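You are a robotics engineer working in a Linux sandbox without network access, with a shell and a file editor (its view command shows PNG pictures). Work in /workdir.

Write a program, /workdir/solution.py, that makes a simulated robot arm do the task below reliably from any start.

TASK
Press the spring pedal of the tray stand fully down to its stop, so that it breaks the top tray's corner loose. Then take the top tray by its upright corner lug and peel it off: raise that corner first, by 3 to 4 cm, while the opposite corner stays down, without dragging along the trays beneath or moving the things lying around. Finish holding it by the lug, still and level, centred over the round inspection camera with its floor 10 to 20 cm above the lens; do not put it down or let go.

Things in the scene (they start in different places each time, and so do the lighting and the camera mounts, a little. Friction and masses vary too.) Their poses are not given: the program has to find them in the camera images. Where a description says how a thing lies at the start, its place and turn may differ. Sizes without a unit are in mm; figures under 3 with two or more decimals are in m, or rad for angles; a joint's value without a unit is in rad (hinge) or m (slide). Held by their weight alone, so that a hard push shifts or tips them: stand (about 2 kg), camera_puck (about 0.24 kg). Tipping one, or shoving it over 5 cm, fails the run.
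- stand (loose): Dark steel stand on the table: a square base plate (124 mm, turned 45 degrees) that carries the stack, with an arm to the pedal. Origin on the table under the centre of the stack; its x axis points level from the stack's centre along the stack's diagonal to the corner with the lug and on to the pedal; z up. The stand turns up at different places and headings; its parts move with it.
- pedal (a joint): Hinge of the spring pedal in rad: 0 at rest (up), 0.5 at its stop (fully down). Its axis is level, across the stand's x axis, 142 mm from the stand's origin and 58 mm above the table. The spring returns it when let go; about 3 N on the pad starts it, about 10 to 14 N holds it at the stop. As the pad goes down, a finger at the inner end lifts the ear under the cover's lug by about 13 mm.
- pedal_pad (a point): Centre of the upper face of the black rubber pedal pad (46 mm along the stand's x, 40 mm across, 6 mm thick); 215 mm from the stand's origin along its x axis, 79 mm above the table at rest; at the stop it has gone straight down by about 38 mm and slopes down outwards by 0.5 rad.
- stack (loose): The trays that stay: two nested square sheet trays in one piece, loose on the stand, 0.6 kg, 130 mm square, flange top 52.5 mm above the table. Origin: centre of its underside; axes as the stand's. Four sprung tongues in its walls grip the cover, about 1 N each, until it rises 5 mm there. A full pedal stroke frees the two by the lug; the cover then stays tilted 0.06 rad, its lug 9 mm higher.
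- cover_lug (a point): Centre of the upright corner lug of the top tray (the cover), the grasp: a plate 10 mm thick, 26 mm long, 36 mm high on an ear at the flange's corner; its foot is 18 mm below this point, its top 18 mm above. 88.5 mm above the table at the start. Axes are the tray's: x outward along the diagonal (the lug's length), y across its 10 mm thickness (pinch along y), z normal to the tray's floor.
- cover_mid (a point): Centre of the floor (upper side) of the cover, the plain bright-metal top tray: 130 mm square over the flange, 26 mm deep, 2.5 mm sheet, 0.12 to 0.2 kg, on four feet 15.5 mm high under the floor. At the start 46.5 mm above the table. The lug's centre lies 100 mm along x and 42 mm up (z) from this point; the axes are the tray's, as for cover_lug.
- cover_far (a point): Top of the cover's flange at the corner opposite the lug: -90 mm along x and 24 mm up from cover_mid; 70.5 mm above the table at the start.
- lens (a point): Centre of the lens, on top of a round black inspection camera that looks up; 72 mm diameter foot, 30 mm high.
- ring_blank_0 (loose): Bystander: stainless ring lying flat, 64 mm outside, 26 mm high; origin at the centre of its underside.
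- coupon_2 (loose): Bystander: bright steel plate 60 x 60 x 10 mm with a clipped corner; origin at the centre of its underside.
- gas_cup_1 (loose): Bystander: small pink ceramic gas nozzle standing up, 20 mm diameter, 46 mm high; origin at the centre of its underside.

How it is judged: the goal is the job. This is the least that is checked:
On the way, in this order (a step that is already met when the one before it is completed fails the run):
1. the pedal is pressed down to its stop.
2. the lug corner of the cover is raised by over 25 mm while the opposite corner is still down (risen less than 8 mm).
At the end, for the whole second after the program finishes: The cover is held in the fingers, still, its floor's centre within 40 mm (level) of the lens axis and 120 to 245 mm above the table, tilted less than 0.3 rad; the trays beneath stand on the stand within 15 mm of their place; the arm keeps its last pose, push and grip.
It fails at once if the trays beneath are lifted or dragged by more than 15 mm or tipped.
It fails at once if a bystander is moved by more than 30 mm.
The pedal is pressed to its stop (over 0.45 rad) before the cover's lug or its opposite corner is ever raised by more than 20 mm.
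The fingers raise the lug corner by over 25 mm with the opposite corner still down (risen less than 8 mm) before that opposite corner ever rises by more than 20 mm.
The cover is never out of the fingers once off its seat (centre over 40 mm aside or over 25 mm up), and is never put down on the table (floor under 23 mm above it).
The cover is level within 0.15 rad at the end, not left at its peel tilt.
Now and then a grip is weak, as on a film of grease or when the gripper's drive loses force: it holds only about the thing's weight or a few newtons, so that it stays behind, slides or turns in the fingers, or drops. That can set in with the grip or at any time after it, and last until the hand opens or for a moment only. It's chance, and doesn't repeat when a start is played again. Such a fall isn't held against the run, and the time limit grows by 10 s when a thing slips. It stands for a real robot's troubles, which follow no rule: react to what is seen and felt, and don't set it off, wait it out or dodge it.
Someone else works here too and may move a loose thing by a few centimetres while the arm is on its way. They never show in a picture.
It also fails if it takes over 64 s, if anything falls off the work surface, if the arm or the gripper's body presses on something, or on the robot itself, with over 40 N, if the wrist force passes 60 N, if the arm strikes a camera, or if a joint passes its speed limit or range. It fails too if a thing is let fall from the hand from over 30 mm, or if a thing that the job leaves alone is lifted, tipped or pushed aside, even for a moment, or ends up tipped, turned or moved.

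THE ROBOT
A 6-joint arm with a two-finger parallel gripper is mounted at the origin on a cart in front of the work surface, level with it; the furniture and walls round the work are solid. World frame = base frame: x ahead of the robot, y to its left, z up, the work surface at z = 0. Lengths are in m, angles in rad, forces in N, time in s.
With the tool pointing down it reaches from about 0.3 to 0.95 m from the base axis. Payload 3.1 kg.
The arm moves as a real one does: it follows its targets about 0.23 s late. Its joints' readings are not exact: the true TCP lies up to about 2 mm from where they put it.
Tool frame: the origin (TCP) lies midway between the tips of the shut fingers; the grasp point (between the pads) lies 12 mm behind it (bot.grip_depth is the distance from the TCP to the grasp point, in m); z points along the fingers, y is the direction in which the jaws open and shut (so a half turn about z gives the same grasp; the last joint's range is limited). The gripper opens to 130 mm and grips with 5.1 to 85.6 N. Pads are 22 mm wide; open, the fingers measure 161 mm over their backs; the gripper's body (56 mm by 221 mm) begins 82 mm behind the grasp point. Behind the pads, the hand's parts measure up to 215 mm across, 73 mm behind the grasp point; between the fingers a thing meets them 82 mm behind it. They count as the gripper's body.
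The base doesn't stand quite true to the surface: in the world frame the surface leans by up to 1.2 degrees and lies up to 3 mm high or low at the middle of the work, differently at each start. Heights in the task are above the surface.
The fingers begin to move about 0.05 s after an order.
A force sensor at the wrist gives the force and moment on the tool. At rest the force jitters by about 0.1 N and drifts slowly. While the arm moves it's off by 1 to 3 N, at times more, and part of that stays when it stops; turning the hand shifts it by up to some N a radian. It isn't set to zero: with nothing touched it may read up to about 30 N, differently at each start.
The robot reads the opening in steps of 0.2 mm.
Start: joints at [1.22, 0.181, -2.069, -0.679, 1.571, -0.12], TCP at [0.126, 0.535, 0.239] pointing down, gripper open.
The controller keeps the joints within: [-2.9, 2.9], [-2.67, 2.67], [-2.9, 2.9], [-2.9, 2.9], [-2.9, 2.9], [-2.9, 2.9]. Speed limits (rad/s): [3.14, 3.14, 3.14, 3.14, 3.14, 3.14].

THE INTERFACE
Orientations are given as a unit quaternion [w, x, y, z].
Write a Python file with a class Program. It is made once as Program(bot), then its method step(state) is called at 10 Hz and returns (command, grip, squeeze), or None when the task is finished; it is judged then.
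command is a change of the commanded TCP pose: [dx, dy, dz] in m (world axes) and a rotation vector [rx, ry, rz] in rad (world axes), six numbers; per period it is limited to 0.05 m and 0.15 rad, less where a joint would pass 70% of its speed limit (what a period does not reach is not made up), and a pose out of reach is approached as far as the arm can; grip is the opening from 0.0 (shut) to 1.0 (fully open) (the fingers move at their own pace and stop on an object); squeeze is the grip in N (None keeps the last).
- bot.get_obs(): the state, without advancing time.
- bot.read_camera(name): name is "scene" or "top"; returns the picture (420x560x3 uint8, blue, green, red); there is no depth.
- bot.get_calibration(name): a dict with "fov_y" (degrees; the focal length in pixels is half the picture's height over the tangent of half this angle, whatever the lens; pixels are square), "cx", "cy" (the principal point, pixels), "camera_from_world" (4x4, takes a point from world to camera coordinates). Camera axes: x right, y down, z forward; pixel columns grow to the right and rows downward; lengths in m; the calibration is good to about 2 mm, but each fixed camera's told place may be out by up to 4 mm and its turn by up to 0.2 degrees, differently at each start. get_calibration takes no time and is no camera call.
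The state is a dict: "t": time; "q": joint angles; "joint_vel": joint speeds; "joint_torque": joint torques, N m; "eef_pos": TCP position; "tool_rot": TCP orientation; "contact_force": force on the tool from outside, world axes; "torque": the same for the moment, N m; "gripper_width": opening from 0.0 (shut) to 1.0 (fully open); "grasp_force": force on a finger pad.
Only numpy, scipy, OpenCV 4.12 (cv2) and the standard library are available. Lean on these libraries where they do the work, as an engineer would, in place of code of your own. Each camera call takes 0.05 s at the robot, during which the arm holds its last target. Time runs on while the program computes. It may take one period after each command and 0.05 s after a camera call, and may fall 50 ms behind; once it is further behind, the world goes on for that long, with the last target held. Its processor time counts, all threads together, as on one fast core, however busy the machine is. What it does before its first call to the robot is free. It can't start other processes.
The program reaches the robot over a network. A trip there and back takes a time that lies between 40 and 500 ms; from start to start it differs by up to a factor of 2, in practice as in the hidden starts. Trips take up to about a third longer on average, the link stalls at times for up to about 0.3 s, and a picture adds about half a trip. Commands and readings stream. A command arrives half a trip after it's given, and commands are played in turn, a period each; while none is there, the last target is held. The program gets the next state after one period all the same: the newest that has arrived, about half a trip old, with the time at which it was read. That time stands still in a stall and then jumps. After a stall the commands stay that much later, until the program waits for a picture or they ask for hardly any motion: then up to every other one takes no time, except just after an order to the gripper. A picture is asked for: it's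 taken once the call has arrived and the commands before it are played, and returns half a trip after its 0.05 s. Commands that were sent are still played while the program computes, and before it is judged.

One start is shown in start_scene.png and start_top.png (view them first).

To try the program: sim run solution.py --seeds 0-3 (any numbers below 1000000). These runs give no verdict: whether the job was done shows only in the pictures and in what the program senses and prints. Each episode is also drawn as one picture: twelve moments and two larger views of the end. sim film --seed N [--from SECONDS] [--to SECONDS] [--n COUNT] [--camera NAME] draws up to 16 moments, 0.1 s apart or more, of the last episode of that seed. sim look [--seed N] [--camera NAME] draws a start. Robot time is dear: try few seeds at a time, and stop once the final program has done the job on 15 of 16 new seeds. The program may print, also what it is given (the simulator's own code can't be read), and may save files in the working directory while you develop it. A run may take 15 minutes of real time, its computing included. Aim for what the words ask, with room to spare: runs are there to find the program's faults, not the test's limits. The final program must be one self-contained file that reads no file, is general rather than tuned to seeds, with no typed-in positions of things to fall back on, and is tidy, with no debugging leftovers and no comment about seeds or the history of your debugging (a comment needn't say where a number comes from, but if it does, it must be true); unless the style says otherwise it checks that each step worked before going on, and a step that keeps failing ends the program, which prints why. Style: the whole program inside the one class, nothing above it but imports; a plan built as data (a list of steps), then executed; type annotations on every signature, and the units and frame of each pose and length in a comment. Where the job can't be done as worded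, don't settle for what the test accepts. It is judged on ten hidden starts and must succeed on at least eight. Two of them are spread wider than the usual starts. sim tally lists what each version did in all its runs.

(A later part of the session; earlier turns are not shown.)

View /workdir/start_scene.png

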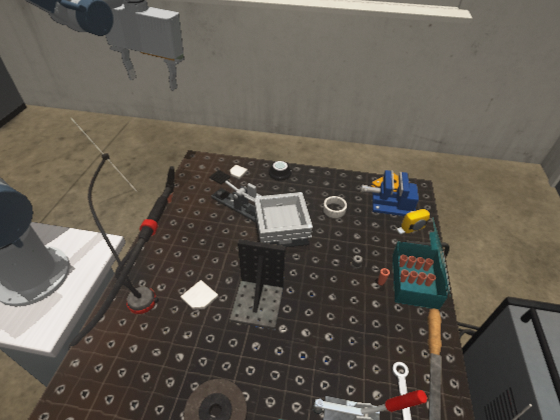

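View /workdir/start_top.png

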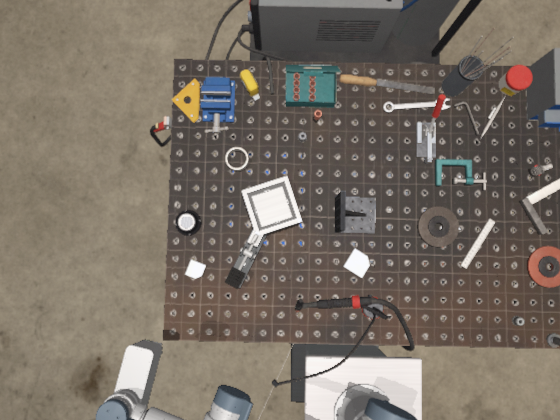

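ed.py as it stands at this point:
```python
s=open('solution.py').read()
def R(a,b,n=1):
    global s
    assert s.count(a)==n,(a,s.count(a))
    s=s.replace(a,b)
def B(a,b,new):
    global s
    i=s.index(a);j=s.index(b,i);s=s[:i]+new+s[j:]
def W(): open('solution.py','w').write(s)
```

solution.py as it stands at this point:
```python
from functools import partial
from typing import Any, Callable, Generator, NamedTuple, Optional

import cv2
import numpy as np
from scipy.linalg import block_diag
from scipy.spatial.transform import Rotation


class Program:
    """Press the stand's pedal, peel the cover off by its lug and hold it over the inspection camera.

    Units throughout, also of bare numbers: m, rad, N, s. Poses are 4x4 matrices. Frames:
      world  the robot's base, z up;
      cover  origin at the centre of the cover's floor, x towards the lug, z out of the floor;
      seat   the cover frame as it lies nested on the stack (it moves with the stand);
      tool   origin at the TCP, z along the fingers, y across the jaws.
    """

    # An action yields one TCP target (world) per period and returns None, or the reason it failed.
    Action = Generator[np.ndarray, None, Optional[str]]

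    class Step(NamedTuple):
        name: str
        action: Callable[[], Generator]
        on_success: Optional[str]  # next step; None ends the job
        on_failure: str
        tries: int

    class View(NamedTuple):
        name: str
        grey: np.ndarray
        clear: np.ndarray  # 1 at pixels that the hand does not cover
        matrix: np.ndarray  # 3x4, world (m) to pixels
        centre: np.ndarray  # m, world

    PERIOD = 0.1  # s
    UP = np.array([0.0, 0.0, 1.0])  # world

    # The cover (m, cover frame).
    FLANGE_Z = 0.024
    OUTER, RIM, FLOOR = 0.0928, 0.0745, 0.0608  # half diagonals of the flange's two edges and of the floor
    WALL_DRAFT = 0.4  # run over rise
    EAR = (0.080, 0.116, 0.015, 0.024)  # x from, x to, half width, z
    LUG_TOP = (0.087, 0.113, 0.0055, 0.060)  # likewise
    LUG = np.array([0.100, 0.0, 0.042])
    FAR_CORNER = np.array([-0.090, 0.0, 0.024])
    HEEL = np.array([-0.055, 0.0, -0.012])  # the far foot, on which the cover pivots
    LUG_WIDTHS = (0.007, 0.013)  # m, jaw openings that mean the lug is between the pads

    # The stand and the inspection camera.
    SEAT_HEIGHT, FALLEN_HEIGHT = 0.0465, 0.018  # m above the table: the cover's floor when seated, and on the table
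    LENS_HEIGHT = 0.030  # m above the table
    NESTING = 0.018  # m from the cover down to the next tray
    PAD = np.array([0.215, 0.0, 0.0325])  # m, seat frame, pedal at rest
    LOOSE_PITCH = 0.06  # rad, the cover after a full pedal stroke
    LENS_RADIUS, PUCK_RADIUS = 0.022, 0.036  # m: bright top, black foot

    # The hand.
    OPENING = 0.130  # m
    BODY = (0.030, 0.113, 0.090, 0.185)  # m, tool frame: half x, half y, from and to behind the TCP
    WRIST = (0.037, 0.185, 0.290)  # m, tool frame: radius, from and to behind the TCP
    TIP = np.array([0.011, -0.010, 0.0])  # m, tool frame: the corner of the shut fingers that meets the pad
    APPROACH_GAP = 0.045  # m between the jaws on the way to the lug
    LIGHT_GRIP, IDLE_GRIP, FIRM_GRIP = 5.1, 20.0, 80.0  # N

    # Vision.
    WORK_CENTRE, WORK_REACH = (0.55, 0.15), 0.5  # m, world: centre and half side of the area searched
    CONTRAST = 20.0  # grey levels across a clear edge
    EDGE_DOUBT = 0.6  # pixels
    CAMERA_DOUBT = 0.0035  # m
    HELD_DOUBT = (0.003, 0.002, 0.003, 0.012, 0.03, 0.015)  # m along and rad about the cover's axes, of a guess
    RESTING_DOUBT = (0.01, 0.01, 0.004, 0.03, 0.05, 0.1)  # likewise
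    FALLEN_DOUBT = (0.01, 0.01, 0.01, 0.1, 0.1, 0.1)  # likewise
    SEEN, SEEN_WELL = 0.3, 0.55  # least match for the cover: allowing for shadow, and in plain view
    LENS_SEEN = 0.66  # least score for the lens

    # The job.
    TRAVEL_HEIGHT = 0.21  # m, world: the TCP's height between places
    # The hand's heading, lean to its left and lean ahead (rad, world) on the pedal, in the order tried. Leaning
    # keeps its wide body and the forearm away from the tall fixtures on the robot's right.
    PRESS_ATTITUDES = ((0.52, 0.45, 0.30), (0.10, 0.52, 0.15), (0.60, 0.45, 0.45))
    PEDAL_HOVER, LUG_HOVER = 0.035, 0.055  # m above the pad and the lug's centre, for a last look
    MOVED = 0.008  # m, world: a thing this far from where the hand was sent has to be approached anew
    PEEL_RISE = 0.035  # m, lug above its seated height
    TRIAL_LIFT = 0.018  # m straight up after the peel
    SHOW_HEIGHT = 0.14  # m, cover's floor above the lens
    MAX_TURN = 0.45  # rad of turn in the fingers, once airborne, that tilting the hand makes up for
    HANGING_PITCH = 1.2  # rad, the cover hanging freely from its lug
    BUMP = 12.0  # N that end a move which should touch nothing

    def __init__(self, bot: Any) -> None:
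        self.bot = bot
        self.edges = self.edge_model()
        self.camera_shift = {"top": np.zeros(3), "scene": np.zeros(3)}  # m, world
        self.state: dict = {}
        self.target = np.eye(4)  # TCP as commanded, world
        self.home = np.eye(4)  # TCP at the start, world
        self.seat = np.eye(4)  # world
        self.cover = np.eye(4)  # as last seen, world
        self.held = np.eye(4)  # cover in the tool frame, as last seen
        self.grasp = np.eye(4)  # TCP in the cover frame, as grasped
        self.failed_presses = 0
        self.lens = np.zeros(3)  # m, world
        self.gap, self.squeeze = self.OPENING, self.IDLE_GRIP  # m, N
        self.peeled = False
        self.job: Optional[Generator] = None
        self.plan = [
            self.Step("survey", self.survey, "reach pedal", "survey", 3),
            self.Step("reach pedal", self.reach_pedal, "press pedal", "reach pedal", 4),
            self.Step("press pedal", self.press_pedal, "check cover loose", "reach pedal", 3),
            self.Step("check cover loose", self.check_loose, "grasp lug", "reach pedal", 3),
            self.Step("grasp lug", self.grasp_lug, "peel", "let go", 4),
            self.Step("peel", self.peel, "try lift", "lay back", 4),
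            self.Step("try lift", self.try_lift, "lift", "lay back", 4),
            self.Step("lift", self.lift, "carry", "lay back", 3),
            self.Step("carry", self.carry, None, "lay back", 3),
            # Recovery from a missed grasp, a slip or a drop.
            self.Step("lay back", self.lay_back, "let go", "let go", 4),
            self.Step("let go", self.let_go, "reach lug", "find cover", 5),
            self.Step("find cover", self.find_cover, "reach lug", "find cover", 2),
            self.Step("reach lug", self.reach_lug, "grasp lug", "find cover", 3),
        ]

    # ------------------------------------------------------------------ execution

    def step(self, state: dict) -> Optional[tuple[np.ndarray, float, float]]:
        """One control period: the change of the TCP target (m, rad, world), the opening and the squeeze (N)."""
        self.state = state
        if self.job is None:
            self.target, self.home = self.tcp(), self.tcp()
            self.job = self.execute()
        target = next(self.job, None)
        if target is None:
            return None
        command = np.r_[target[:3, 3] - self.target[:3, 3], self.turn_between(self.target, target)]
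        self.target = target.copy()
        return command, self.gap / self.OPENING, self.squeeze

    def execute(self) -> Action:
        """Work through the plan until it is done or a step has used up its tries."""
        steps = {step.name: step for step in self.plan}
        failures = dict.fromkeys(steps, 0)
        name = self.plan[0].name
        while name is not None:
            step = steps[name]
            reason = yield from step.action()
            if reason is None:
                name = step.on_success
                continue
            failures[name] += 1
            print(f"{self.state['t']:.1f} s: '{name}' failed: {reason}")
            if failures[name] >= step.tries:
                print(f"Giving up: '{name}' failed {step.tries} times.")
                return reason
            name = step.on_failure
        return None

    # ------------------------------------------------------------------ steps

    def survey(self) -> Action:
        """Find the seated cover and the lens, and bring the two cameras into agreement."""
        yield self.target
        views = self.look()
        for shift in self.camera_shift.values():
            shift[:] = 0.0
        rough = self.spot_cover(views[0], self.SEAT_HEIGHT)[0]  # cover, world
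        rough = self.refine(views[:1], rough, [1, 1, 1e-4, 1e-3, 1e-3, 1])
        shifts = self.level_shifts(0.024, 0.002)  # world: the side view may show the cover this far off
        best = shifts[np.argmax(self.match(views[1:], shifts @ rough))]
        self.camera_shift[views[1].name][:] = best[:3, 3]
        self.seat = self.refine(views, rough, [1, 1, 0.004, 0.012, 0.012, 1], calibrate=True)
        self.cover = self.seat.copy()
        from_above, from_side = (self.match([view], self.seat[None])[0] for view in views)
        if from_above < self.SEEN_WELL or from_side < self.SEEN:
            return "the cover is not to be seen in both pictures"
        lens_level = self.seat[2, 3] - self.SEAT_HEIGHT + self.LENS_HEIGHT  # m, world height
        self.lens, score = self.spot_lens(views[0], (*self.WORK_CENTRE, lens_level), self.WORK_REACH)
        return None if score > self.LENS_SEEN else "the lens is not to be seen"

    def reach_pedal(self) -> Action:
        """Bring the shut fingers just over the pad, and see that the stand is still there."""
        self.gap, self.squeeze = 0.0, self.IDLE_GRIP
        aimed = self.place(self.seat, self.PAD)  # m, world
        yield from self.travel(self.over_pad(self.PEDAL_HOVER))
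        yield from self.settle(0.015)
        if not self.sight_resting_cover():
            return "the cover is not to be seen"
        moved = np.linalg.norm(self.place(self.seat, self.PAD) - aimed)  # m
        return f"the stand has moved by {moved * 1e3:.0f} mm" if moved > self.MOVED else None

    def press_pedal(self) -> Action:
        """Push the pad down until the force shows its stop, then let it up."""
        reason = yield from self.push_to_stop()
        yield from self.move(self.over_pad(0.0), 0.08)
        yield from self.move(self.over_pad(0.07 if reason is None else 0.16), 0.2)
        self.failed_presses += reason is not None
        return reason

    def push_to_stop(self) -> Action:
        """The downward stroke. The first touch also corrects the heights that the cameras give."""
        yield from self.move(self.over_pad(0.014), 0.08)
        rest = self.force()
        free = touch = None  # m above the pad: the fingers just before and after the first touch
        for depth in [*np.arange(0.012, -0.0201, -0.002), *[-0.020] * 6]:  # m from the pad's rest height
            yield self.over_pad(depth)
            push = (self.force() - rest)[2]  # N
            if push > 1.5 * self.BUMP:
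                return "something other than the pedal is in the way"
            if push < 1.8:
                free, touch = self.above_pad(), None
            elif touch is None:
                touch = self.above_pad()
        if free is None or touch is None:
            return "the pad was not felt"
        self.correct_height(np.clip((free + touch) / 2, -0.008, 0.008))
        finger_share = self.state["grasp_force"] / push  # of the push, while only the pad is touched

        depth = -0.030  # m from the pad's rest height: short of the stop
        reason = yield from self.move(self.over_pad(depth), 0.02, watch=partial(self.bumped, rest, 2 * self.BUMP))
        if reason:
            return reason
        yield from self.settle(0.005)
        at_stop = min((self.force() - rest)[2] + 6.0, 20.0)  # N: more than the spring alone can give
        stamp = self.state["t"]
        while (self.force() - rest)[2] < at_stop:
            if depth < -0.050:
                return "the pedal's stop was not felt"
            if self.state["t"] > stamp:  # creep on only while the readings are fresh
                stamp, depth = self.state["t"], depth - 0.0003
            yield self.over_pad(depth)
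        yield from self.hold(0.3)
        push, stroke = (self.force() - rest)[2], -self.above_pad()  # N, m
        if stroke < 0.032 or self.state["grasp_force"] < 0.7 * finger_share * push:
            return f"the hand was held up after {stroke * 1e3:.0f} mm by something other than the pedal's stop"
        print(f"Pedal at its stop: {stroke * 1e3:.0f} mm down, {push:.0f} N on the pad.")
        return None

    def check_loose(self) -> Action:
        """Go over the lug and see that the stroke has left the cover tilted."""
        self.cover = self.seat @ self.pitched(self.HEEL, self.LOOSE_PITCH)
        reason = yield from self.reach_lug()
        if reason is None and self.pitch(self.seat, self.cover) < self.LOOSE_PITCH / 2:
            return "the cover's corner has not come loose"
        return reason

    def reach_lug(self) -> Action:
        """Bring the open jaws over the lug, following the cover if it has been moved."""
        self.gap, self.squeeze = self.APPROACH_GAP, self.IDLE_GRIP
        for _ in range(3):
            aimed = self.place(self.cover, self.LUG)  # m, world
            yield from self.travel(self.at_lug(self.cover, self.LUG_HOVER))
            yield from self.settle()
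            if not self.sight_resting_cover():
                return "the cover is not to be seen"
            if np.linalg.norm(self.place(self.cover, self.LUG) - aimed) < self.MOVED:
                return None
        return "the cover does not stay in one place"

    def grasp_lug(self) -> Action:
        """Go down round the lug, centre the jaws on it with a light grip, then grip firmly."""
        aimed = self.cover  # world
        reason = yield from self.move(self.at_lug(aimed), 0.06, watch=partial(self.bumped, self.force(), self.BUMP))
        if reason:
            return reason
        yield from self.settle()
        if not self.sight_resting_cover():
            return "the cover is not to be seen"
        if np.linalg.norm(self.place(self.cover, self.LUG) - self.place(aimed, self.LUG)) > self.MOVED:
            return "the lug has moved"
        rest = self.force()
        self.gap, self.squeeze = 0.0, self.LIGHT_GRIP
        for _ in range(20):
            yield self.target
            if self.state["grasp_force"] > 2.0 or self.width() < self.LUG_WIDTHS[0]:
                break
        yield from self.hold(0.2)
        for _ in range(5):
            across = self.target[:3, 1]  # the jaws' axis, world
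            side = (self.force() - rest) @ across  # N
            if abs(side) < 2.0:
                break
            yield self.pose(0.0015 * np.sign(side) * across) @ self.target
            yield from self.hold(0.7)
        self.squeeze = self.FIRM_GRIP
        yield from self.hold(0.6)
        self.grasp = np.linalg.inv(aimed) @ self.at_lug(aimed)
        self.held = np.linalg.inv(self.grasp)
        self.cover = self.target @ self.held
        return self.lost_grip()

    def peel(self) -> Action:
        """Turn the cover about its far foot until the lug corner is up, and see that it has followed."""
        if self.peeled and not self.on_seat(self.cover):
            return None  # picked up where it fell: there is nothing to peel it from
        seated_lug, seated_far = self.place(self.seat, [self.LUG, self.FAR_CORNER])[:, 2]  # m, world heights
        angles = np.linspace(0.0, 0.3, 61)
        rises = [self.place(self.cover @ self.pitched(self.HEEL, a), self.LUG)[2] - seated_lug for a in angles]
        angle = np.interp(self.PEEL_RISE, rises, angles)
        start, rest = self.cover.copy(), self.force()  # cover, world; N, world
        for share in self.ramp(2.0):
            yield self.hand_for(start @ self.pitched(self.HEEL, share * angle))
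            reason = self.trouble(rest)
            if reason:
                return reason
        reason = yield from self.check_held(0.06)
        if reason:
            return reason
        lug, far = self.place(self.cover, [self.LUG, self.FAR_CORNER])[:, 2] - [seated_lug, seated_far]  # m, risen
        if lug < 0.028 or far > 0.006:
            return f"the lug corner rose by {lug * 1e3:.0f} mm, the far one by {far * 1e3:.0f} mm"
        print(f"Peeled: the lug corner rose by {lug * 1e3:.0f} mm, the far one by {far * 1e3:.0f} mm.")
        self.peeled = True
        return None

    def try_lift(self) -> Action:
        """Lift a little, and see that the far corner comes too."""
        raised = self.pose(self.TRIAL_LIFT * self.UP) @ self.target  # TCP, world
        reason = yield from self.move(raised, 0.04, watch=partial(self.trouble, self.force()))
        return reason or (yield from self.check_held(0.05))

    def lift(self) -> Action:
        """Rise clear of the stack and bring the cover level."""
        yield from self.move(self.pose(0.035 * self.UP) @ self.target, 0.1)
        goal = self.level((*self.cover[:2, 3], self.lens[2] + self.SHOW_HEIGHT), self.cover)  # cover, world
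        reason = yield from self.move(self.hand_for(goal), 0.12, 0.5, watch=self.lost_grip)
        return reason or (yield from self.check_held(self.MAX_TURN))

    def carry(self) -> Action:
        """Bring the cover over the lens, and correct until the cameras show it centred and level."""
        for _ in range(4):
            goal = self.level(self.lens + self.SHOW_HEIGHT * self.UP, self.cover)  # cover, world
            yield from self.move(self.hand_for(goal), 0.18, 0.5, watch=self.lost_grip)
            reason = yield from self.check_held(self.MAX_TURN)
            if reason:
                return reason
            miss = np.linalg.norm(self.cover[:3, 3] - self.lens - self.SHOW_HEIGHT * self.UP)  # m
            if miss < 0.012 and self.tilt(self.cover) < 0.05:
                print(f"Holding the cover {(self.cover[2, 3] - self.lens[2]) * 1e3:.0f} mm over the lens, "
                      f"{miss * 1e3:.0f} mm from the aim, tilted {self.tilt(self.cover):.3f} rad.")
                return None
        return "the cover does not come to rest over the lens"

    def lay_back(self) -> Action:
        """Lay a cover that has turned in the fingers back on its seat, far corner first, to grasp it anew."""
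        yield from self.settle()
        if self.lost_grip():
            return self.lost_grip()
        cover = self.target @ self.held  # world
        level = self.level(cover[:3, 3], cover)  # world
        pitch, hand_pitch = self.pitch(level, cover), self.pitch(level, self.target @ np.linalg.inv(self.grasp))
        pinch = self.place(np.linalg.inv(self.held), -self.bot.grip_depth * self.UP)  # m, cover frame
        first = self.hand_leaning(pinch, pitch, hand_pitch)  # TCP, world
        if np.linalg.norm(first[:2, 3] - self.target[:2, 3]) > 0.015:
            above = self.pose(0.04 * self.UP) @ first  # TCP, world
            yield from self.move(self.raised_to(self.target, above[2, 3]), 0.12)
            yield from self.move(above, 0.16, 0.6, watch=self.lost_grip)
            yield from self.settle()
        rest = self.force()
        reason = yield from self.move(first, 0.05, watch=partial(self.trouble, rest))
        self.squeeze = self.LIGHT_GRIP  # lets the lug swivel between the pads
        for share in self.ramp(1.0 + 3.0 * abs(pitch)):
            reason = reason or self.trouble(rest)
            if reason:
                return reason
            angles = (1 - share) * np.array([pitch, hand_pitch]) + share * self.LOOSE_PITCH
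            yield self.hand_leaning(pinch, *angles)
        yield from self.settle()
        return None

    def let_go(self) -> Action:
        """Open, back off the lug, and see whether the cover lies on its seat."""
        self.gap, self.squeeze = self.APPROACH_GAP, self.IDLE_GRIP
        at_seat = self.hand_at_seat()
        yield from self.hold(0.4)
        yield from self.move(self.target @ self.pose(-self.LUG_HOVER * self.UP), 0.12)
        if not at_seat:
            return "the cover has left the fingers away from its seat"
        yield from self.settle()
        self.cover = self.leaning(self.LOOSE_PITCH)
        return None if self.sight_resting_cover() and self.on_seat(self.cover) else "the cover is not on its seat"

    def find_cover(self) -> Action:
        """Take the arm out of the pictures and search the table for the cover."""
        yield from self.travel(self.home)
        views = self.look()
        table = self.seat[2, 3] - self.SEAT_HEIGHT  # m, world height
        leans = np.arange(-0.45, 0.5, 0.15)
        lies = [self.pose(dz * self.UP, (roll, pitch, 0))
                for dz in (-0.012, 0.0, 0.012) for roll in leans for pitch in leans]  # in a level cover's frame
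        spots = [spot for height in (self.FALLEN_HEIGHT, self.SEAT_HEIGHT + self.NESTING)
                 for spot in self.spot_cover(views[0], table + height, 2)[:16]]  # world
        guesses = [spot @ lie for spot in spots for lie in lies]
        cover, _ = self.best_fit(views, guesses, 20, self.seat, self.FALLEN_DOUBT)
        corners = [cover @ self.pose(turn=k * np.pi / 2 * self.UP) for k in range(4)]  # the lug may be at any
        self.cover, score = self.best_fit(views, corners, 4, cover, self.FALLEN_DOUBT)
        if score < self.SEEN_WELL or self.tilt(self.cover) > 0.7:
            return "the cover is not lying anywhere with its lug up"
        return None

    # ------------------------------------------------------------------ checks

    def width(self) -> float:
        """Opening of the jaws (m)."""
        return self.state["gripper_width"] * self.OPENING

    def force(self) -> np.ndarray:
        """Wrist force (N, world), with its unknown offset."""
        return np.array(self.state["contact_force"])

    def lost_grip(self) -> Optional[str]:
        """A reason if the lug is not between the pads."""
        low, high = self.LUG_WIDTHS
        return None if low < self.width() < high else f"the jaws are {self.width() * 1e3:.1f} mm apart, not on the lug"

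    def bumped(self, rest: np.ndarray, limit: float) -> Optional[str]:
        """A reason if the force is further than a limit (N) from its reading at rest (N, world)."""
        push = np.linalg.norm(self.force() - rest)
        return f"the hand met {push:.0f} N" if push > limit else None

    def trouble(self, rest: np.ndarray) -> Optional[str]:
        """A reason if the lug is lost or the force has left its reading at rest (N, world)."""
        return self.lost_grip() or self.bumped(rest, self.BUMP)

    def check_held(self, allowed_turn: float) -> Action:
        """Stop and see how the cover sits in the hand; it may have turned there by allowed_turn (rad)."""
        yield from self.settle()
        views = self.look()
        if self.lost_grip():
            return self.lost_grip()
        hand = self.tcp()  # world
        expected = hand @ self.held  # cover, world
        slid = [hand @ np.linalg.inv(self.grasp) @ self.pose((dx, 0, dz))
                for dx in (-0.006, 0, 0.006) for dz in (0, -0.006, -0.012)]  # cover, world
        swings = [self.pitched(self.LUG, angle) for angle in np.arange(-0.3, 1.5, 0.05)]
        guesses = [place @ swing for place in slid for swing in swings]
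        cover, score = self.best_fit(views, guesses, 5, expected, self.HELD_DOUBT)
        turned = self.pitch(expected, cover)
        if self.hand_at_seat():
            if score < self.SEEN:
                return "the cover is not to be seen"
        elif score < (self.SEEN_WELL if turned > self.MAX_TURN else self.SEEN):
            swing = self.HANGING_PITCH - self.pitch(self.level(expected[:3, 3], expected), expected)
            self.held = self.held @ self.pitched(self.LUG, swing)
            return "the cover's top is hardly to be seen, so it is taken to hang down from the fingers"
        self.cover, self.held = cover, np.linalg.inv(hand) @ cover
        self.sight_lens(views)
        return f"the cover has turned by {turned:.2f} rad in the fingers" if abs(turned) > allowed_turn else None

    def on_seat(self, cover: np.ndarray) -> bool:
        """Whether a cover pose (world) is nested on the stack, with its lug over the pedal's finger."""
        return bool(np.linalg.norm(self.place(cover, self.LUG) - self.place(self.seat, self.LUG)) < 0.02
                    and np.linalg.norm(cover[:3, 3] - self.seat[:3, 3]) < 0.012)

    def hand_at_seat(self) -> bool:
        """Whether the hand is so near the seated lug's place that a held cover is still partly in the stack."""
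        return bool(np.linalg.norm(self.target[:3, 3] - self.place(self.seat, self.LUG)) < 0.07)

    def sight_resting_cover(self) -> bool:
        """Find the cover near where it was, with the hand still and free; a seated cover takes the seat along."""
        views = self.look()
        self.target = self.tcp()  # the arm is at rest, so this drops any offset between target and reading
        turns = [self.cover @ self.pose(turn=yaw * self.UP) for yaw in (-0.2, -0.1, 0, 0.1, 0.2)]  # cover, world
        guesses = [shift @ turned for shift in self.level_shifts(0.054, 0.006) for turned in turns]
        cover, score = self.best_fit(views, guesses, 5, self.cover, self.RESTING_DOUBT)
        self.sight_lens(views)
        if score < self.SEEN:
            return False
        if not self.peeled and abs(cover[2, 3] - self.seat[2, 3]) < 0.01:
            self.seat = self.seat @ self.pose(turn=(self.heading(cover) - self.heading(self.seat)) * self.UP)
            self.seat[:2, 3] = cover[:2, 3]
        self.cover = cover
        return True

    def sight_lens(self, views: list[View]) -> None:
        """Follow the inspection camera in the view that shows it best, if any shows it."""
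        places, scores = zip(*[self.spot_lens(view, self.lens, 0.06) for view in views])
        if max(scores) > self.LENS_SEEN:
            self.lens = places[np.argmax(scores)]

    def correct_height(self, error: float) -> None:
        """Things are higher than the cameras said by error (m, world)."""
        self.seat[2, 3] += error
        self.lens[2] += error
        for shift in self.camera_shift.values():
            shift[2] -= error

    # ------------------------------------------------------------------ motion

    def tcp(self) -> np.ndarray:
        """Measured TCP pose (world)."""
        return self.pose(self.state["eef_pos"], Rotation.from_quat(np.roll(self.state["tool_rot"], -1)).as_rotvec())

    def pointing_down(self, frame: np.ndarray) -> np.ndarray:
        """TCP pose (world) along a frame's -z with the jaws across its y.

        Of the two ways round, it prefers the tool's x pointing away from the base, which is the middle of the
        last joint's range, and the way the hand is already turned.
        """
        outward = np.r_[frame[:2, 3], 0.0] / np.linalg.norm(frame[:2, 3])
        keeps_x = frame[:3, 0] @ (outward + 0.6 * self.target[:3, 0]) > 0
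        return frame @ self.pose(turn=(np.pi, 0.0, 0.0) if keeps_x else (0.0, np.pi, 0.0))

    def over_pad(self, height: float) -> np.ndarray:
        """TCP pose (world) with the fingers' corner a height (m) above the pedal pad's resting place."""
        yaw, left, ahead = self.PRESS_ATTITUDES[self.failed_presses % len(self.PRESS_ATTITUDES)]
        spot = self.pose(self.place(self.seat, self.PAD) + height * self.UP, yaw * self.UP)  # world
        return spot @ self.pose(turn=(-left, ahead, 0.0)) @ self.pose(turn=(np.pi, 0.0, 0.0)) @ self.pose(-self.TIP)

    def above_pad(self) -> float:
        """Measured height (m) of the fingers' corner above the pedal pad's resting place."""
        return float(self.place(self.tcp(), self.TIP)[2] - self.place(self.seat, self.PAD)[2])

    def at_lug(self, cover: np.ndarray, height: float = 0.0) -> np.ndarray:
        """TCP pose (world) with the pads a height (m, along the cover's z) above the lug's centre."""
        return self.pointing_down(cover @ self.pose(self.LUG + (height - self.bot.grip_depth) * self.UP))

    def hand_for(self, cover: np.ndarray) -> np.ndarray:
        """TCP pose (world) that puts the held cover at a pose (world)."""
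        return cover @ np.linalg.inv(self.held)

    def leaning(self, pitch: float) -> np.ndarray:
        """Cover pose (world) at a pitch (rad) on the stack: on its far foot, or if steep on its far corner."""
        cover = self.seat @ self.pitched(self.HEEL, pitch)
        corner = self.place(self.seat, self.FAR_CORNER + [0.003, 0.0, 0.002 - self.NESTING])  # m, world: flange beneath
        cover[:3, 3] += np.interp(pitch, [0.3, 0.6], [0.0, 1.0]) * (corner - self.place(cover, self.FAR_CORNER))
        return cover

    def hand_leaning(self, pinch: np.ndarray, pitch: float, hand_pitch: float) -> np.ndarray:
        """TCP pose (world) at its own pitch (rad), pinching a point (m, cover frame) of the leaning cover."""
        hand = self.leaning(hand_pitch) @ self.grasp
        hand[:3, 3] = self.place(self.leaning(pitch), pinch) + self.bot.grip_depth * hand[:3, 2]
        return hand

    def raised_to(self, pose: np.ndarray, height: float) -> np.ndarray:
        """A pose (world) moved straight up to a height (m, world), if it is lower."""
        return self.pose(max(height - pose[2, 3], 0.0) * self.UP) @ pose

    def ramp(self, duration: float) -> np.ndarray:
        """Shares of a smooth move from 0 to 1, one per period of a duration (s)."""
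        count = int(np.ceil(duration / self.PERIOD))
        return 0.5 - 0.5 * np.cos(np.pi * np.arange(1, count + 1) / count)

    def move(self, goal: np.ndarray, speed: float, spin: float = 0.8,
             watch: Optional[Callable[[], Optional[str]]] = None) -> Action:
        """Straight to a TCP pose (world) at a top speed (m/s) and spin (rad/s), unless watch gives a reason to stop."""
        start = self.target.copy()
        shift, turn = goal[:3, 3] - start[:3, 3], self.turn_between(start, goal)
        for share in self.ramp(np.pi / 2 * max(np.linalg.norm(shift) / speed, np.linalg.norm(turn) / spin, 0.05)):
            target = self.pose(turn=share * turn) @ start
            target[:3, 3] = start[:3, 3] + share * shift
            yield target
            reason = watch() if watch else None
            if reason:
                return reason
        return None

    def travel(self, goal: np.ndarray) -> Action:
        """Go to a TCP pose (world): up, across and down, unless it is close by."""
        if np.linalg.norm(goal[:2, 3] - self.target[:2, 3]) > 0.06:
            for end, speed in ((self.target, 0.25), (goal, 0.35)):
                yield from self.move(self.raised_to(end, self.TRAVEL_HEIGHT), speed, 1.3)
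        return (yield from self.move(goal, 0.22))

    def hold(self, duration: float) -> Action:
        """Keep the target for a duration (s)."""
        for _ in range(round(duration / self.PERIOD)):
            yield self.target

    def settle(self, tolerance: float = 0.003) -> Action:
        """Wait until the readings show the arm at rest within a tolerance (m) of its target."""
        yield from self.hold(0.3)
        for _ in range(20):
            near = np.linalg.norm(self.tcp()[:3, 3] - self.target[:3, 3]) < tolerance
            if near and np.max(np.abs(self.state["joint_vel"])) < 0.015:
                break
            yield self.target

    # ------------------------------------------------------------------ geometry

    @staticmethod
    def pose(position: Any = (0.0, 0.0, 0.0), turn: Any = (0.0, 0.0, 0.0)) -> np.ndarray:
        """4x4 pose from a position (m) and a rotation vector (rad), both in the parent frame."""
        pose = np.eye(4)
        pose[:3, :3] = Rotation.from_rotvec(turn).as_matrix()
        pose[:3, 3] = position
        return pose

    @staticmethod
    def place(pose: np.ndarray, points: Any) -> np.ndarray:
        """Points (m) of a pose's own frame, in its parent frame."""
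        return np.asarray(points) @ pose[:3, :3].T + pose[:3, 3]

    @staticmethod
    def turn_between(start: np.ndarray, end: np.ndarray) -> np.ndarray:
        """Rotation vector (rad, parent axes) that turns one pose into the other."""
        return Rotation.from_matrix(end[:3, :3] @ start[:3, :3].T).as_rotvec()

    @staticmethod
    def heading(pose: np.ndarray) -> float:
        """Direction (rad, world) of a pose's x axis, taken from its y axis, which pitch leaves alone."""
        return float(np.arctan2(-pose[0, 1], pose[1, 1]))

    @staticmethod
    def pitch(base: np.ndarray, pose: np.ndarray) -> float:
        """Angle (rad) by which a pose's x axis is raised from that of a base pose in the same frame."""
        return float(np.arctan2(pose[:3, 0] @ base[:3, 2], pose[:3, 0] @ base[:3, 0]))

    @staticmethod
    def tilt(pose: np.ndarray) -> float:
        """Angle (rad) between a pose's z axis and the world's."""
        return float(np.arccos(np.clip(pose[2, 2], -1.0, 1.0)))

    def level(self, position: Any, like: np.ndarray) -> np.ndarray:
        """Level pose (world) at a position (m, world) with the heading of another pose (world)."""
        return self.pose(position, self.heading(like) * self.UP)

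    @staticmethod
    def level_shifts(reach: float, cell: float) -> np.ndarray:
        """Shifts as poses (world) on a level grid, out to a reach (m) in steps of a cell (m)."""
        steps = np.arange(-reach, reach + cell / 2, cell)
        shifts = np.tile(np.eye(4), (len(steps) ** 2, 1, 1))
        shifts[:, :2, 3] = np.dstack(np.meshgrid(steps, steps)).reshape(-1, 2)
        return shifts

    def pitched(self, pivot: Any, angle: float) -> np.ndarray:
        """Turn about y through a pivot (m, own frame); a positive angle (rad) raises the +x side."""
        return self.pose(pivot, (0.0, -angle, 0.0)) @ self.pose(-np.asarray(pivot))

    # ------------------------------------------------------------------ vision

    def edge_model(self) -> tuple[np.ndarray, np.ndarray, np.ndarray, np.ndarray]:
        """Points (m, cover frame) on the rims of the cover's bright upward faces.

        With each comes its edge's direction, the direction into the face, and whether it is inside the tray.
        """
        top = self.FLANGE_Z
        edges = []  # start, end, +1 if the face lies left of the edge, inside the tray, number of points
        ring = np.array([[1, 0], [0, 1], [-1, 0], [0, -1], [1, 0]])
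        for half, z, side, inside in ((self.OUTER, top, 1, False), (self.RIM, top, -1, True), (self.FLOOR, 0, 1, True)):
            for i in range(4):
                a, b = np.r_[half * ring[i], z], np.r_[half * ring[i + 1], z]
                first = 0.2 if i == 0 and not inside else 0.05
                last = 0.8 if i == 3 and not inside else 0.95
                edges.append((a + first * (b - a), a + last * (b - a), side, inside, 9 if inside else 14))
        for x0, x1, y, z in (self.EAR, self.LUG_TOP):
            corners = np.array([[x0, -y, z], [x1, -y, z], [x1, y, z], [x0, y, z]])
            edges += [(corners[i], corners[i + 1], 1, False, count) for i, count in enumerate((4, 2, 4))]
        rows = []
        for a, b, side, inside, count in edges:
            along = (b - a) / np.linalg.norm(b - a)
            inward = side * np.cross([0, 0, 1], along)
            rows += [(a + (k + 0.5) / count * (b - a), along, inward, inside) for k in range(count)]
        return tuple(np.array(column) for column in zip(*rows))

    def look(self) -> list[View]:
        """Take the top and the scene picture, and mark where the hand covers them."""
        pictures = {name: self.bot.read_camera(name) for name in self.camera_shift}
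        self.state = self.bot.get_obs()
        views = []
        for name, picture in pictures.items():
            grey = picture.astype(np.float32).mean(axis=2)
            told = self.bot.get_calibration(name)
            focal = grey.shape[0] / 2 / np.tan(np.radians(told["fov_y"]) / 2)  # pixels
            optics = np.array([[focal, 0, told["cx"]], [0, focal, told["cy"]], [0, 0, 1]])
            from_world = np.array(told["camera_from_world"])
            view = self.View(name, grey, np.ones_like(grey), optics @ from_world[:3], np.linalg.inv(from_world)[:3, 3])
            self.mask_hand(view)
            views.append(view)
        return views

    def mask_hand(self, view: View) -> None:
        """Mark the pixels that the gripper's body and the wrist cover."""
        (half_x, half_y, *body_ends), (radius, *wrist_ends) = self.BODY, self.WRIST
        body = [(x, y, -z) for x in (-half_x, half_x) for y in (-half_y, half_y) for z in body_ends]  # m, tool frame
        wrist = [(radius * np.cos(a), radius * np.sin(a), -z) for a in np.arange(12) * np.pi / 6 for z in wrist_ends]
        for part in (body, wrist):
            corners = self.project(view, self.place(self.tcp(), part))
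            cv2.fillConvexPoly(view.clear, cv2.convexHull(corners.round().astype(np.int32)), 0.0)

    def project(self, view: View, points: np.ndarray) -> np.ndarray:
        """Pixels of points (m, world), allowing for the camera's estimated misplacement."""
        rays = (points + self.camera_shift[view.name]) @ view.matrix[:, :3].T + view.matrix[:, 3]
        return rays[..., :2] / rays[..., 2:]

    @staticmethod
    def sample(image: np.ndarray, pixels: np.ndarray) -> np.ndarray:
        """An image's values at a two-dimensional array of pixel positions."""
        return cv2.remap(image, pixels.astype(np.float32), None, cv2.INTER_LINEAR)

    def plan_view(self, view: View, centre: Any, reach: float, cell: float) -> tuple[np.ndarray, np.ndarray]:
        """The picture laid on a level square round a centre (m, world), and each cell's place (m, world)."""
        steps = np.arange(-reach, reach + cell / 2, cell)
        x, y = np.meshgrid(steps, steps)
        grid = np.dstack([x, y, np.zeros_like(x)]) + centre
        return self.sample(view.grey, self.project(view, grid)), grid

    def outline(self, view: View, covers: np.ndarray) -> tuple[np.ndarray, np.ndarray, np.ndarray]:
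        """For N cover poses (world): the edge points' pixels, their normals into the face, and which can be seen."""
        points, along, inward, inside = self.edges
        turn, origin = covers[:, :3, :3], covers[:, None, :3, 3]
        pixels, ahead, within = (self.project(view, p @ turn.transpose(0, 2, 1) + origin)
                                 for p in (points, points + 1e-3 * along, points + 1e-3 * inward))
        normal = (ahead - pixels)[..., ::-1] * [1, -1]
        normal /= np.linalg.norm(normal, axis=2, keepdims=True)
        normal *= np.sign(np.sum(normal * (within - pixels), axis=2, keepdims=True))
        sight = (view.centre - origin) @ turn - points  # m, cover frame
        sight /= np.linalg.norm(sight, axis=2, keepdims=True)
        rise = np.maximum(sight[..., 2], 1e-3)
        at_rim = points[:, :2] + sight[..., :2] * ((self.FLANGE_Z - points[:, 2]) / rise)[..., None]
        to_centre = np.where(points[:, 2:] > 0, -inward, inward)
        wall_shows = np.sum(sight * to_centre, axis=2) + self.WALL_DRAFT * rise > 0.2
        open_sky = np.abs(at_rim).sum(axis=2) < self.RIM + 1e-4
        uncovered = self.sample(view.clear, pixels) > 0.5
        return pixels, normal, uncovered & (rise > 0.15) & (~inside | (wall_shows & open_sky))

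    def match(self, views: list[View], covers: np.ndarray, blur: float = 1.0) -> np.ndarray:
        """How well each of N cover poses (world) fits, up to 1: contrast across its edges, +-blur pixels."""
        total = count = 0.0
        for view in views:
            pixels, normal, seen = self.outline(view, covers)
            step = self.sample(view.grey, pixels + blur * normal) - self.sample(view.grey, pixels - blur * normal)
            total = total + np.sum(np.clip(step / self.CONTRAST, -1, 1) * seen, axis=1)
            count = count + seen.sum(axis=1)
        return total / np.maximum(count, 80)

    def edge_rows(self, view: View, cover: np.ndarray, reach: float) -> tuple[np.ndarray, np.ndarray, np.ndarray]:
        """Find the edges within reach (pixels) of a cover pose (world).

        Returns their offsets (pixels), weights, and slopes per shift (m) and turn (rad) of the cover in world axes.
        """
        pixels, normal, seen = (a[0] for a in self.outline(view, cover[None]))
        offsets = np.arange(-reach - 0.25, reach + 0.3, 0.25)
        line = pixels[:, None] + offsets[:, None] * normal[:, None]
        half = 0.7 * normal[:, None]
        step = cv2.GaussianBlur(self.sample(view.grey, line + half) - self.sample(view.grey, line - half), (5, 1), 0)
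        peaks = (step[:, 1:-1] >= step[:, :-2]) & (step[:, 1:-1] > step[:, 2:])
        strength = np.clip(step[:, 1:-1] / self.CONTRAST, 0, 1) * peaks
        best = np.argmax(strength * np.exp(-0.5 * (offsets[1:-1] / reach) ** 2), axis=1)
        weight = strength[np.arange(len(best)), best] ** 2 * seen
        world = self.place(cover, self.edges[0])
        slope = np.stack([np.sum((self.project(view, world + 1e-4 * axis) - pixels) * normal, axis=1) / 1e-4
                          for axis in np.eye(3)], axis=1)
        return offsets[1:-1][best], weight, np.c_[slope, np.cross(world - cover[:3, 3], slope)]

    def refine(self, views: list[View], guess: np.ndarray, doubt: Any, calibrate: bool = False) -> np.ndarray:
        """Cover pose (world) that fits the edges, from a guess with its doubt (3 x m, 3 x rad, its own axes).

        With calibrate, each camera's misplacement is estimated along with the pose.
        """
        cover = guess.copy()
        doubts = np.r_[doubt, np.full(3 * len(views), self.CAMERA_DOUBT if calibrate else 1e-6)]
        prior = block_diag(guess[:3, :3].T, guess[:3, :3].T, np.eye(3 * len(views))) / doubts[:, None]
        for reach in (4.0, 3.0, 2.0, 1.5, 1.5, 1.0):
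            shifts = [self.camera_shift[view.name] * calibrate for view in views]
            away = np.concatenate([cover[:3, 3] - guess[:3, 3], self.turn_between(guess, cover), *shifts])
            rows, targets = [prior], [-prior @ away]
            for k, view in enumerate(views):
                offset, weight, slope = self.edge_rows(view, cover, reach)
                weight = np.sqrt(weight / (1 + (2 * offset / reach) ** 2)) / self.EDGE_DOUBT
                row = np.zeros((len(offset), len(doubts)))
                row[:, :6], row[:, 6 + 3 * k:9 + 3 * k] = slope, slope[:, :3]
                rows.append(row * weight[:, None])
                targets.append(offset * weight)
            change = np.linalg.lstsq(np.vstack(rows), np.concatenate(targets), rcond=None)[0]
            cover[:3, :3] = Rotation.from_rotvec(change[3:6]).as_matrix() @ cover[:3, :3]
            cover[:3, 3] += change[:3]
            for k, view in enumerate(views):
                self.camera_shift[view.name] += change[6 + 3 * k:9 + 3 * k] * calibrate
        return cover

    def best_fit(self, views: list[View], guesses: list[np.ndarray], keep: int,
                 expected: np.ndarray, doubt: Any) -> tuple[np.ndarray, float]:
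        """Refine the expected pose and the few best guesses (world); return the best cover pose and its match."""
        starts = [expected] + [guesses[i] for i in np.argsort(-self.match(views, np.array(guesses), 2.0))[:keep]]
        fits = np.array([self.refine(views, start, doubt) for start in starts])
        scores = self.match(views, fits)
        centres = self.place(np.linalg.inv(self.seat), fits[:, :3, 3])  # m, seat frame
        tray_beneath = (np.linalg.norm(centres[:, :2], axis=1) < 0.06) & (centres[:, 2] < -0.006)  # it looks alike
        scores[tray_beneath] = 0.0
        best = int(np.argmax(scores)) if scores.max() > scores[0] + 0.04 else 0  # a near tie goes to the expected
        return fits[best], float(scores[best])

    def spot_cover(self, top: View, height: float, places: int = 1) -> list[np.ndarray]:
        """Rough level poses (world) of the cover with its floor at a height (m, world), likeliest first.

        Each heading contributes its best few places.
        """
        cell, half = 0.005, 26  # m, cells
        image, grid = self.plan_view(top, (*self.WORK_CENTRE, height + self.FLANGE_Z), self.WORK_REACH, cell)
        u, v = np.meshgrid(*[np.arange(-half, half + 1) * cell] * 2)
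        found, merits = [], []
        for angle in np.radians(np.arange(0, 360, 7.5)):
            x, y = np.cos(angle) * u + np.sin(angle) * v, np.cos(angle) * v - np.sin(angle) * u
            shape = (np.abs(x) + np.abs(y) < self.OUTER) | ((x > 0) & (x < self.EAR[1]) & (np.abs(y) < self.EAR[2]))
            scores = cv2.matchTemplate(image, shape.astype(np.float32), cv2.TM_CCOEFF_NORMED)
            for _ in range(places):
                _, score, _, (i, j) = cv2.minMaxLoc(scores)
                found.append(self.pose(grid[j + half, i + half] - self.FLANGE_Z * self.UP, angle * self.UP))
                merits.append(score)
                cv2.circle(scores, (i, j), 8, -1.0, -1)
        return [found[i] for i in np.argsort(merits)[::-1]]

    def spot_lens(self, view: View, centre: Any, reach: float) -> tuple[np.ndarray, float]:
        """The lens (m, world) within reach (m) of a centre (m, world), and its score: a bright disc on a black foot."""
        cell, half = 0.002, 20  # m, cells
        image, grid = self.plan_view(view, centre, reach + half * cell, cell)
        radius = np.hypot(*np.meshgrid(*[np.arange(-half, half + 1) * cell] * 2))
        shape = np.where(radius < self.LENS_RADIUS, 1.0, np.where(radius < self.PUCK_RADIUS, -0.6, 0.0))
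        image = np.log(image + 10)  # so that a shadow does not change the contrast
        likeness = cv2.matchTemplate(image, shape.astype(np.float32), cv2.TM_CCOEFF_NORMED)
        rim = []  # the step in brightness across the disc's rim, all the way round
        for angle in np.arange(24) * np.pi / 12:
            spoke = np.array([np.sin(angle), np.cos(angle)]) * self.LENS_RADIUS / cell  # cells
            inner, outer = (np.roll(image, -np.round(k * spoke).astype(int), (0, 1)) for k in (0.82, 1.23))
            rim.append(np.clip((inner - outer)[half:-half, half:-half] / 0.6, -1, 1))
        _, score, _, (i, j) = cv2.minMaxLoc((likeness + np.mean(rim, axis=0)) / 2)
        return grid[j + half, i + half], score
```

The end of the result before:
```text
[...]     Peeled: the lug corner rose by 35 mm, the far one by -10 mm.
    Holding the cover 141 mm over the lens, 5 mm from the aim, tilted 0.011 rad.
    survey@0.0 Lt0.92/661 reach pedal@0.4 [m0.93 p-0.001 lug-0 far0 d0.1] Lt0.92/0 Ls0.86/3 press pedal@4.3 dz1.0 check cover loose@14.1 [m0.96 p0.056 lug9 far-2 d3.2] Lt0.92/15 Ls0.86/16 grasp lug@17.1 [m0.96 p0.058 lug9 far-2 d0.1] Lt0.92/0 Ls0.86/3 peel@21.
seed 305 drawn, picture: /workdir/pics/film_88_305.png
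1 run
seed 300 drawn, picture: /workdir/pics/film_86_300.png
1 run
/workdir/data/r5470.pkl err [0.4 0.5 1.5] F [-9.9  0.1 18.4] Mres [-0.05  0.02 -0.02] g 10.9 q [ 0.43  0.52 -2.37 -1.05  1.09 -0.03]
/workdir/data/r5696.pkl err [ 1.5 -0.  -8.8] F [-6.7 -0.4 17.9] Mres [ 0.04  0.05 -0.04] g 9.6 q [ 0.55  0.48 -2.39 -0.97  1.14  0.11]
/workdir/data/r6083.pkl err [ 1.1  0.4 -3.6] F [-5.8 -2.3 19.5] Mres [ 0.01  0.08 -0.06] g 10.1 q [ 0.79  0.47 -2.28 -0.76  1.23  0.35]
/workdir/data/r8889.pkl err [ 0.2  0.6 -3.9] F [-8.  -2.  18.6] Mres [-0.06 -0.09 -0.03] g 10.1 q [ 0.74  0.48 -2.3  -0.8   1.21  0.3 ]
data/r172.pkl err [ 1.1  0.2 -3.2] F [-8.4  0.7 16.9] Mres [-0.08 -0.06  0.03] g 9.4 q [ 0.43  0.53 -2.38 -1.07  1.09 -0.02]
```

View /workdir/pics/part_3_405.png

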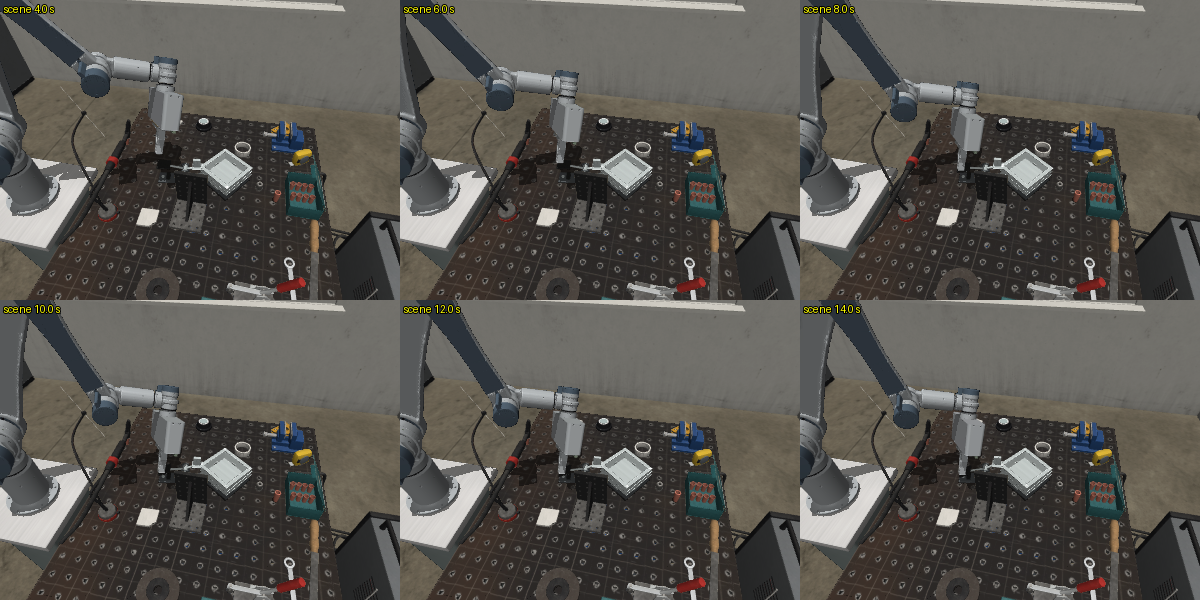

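```bash
cd /workdir; python - <<'E'
from ed import *
B('        finger_share = ','\n        depth = -0.030','')
R('''        if stroke < 0.032 or self.state["grasp_force"] < 0.7 * finger_share * push:
''','''        on_fingers = self.state["grasp_force"] > 0.4 * push  # a finger reads about half of a push on the tips
        if stroke < 0.032 or not on_fingers:
''')
W()
E
awk 'length>120{print NR": "length}' solution.py; sed -n '/def reach_pedal/,/def check_loose/p' solution.py; sim run solution.py --seeds 500-507 | grep -v drawn
```

```text
    def reach_pedal(self) -> Action:
        """Bring the shut fingers just over the pad, and see that the stand is still there."""
        self.gap, self.squeeze = 0.0, self.IDLE_GRIP
        aimed = self.place(self.seat, self.PAD)  # m, world
        yield from self.travel(self.over_pad(self.PEDAL_HOVER))
        yield from self.settle(0.015)
        if not self.sight_resting_cover():
            return "the cover is not to be seen"
        moved = np.linalg.norm(self.place(self.seat, self.PAD) - aimed)  # m
        return f"the stand has moved by {moved * 1e3:.0f} mm" if moved > self.MOVED else None

    def press_pedal(self) -> Action:
        """Push the pad down until the force shows its stop, then let it up."""
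        reason = yield from self.push_to_stop()
        yield from self.move(self.over_pad(0.0), 0.08)
        yield from self.move(self.over_pad(0.07 if reason is None else 0.16), 0.2)
        self.failed_presses += reason is not None
        return reason

    def push_to_stop(self) -> Action:
        """The downward stroke. The first touch also corrects the heights that the cameras give."""
        yield from self.move(self.over_pad(0.014), 0.08)
        rest = self.force()
        free = touch = None  # m above the pad: the fingers just before and after the first touch
        for depth in [*np.arange(0.012, -0.0201, -0.002), *[-0.020] * 6]:  # m from the pad's rest height
            yield self.over_pad(depth)
            push = (self.force() - rest)[2]  # N
            if push > 1.5 * self.BUMP:
                return "something other than the pedal is in the way"
            if push < 1.8:
                free, touch = self.above_pad(), None
            elif touch is None:
                touch = self.above_pad()
        if free is None or touch is None:
            return "the pad was not felt"
        self.correct_height(np.clip((free + touch) / 2, -0.008, 0.008))

        depth = -0.030  # m from the pad's rest height: short of the stop
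        reason = yield from self.move(self.over_pad(depth), 0.02, watch=partial(self.bumped, rest, 2 * self.BUMP))
        if reason:
            return reason
        yield from self.settle(0.005)
        at_stop = min((self.force() - rest)[2] + 6.0, 20.0)  # N: more than the spring alone can give
        stamp = self.state["t"]
        while (self.force() - rest)[2] < at_stop:
            if depth < -0.050:
                return "the pedal's stop was not felt"
            if self.state["t"] > stamp:  # creep on only while the readings are fresh
                stamp, depth = self.state["t"], depth - 0.0003
            yield self.over_pad(depth)
        yield from self.hold(0.3)
        push, stroke = (self.force() - rest)[2], -self.above_pad()  # N, m
        on_fingers = self.state["grasp_force"] > 0.4 * push  # a finger reads about half of a push on the tips
        if stroke < 0.032 or not on_fingers:
            return f"the hand was held up after {stroke * 1e3:.0f} mm by something other than the pedal's stop"
        print(f"Pedal at its stop: {stroke * 1e3:.0f} mm down, {push:.0f} N on the pad.")
        return None

    def check_loose(self) -> Action:
seed 500: ran (31.23 s, 1.88 s of it while the program computed)
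  peaks (forces smoothed over 0.04 s; joint_speed as a share of its limit): {'wrist_N': 23.12, 'joint_speed': 0.2}
  printed:
    Pedal at its stop: 37 mm down, 21 N on the pad.
    Peeled: the lug corner rose by 36 mm, the far one by -9 mm.
    Holding the cover 141 mm over the lens, 2 mm from the aim, tilted 0.009 rad.
seed 501: ran (30.97 s, 1.35 s of it while the program computed)
  peaks (forces smoothed over 0.04 s; joint_speed as a share of its limit): {'wrist_N': 20.07, 'joint_speed': 0.23}
  printed:
    Pedal at its stop: 41 mm down, 18 N on the pad.
    Peeled: the lug corner rose by 35 mm, the far one by -10 mm.
    Holding the cover 140 mm over the lens, 1 mm from the aim, tilted 0.009 rad.
seed 502: ran (45.8 s, 2.98 s of it while the program computed)
  peaks (forces smoothed over 0.04 s; joint_speed as a share of its limit): {'wrist_N': 23.7, 'joint_speed': 0.22}; upsets: ['camera_puck was moved 20 mm at 5.6 s']
  printed:
    Pedal at its stop: 35 mm down, 21 N on the pad.
    Peeled: the lug corner rose by 36 mm, the far one by -10 mm.
    24.6 s: 'try lift' failed: the cover has turned by 0.05 rad in the fingers
    Peeled: the lug corner rose by 37 mm, the far one by -9 mm.
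    Holding the cover 140 mm over the lens, 3 mm from the aim, tilted 0.005 rad.
seed 503: ran (33.3 s, 1.59 s of it while the program computed)
  peaks (forces smoothed over 0.04 s; joint_speed as a share of its limit): {'wrist_N': 20.59, 'joint_speed': 0.23}
  printed:
    Pedal at its stop: 40 mm down, 18 N on the pad.
    Peeled: the lug corner rose by 35 mm, the far one by -10 mm.
    Holding the cover 142 mm over the lens, 7 mm from the aim, tilted 0.012 rad.
seed 504: ran (30.91 s, 1.91 s of it while the program computed)
  peaks (forces smoothed over 0.04 s; joint_speed as a share of its limit): {'wrist_N': 20.89, 'joint_speed': 0.24}
  printed:
    Pedal at its stop: 40 mm down, 19 N on the pad.
    Peeled: the lug corner rose by 34 mm, the far one by -8 mm.
    Holding the cover 139 mm over the lens, 1 mm from the aim, tilted 0.007 rad.
seed 505: ran (42.17 s, 2.78 s of it while the program computed)
  peaks (forces smoothed over 0.04 s; joint_speed as a share of its limit): {'wrist_N': 18.37, 'joint_speed': 0.35}
  printed:
    Pedal at its stop: 41 mm down, 16 N on the pad.
    23.1 s: 'peel' failed: the jaws are 0.5 mm apart, not on the lug
    23.4 s: 'lay back' failed: the jaws are 0.5 mm apart, not on the lug
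    Peeled: the lug corner rose by 36 mm, the far one by -10 mm.
    Holding the cover 140 mm over the lens, 1 mm from the aim, tilted 0.003 rad.
seed 506: ran (33.09 s, 1.83 s of it while the program computed)
  peaks (forces smoothed over 0.04 s; joint_speed as a share of its limit): {'wrist_N': 19.7, 'joint_speed': 0.19}; upsets: ['camera_puck was moved 34 mm at 16.6 s']
  printed:
    Pedal at its stop: 40 mm down, 18 N on the pad.
    Peeled: the lug corner rose by 35 mm, the far one by -10 mm.
    Holding the cover 140 mm over the lens, 4 mm from the aim, tilted 0.008 rad.
seed 507: ran (31.88 s, 1.68 s of it while the program computed)
  peaks (forces smoothed over 0.04 s; joint_speed as a share of its limit): {'wrist_N': 19.23, 'joint_speed': 0.2}
  printed:
    Pedal at its stop: 41 mm down, 17 N on the pad.
    Peeled: the lug corner rose by 36 mm, the far one by -11 mm.
    Holding the cover 141 mm over the lens, 2 mm from the aim, tilted 0.003 rad.
8 run
```

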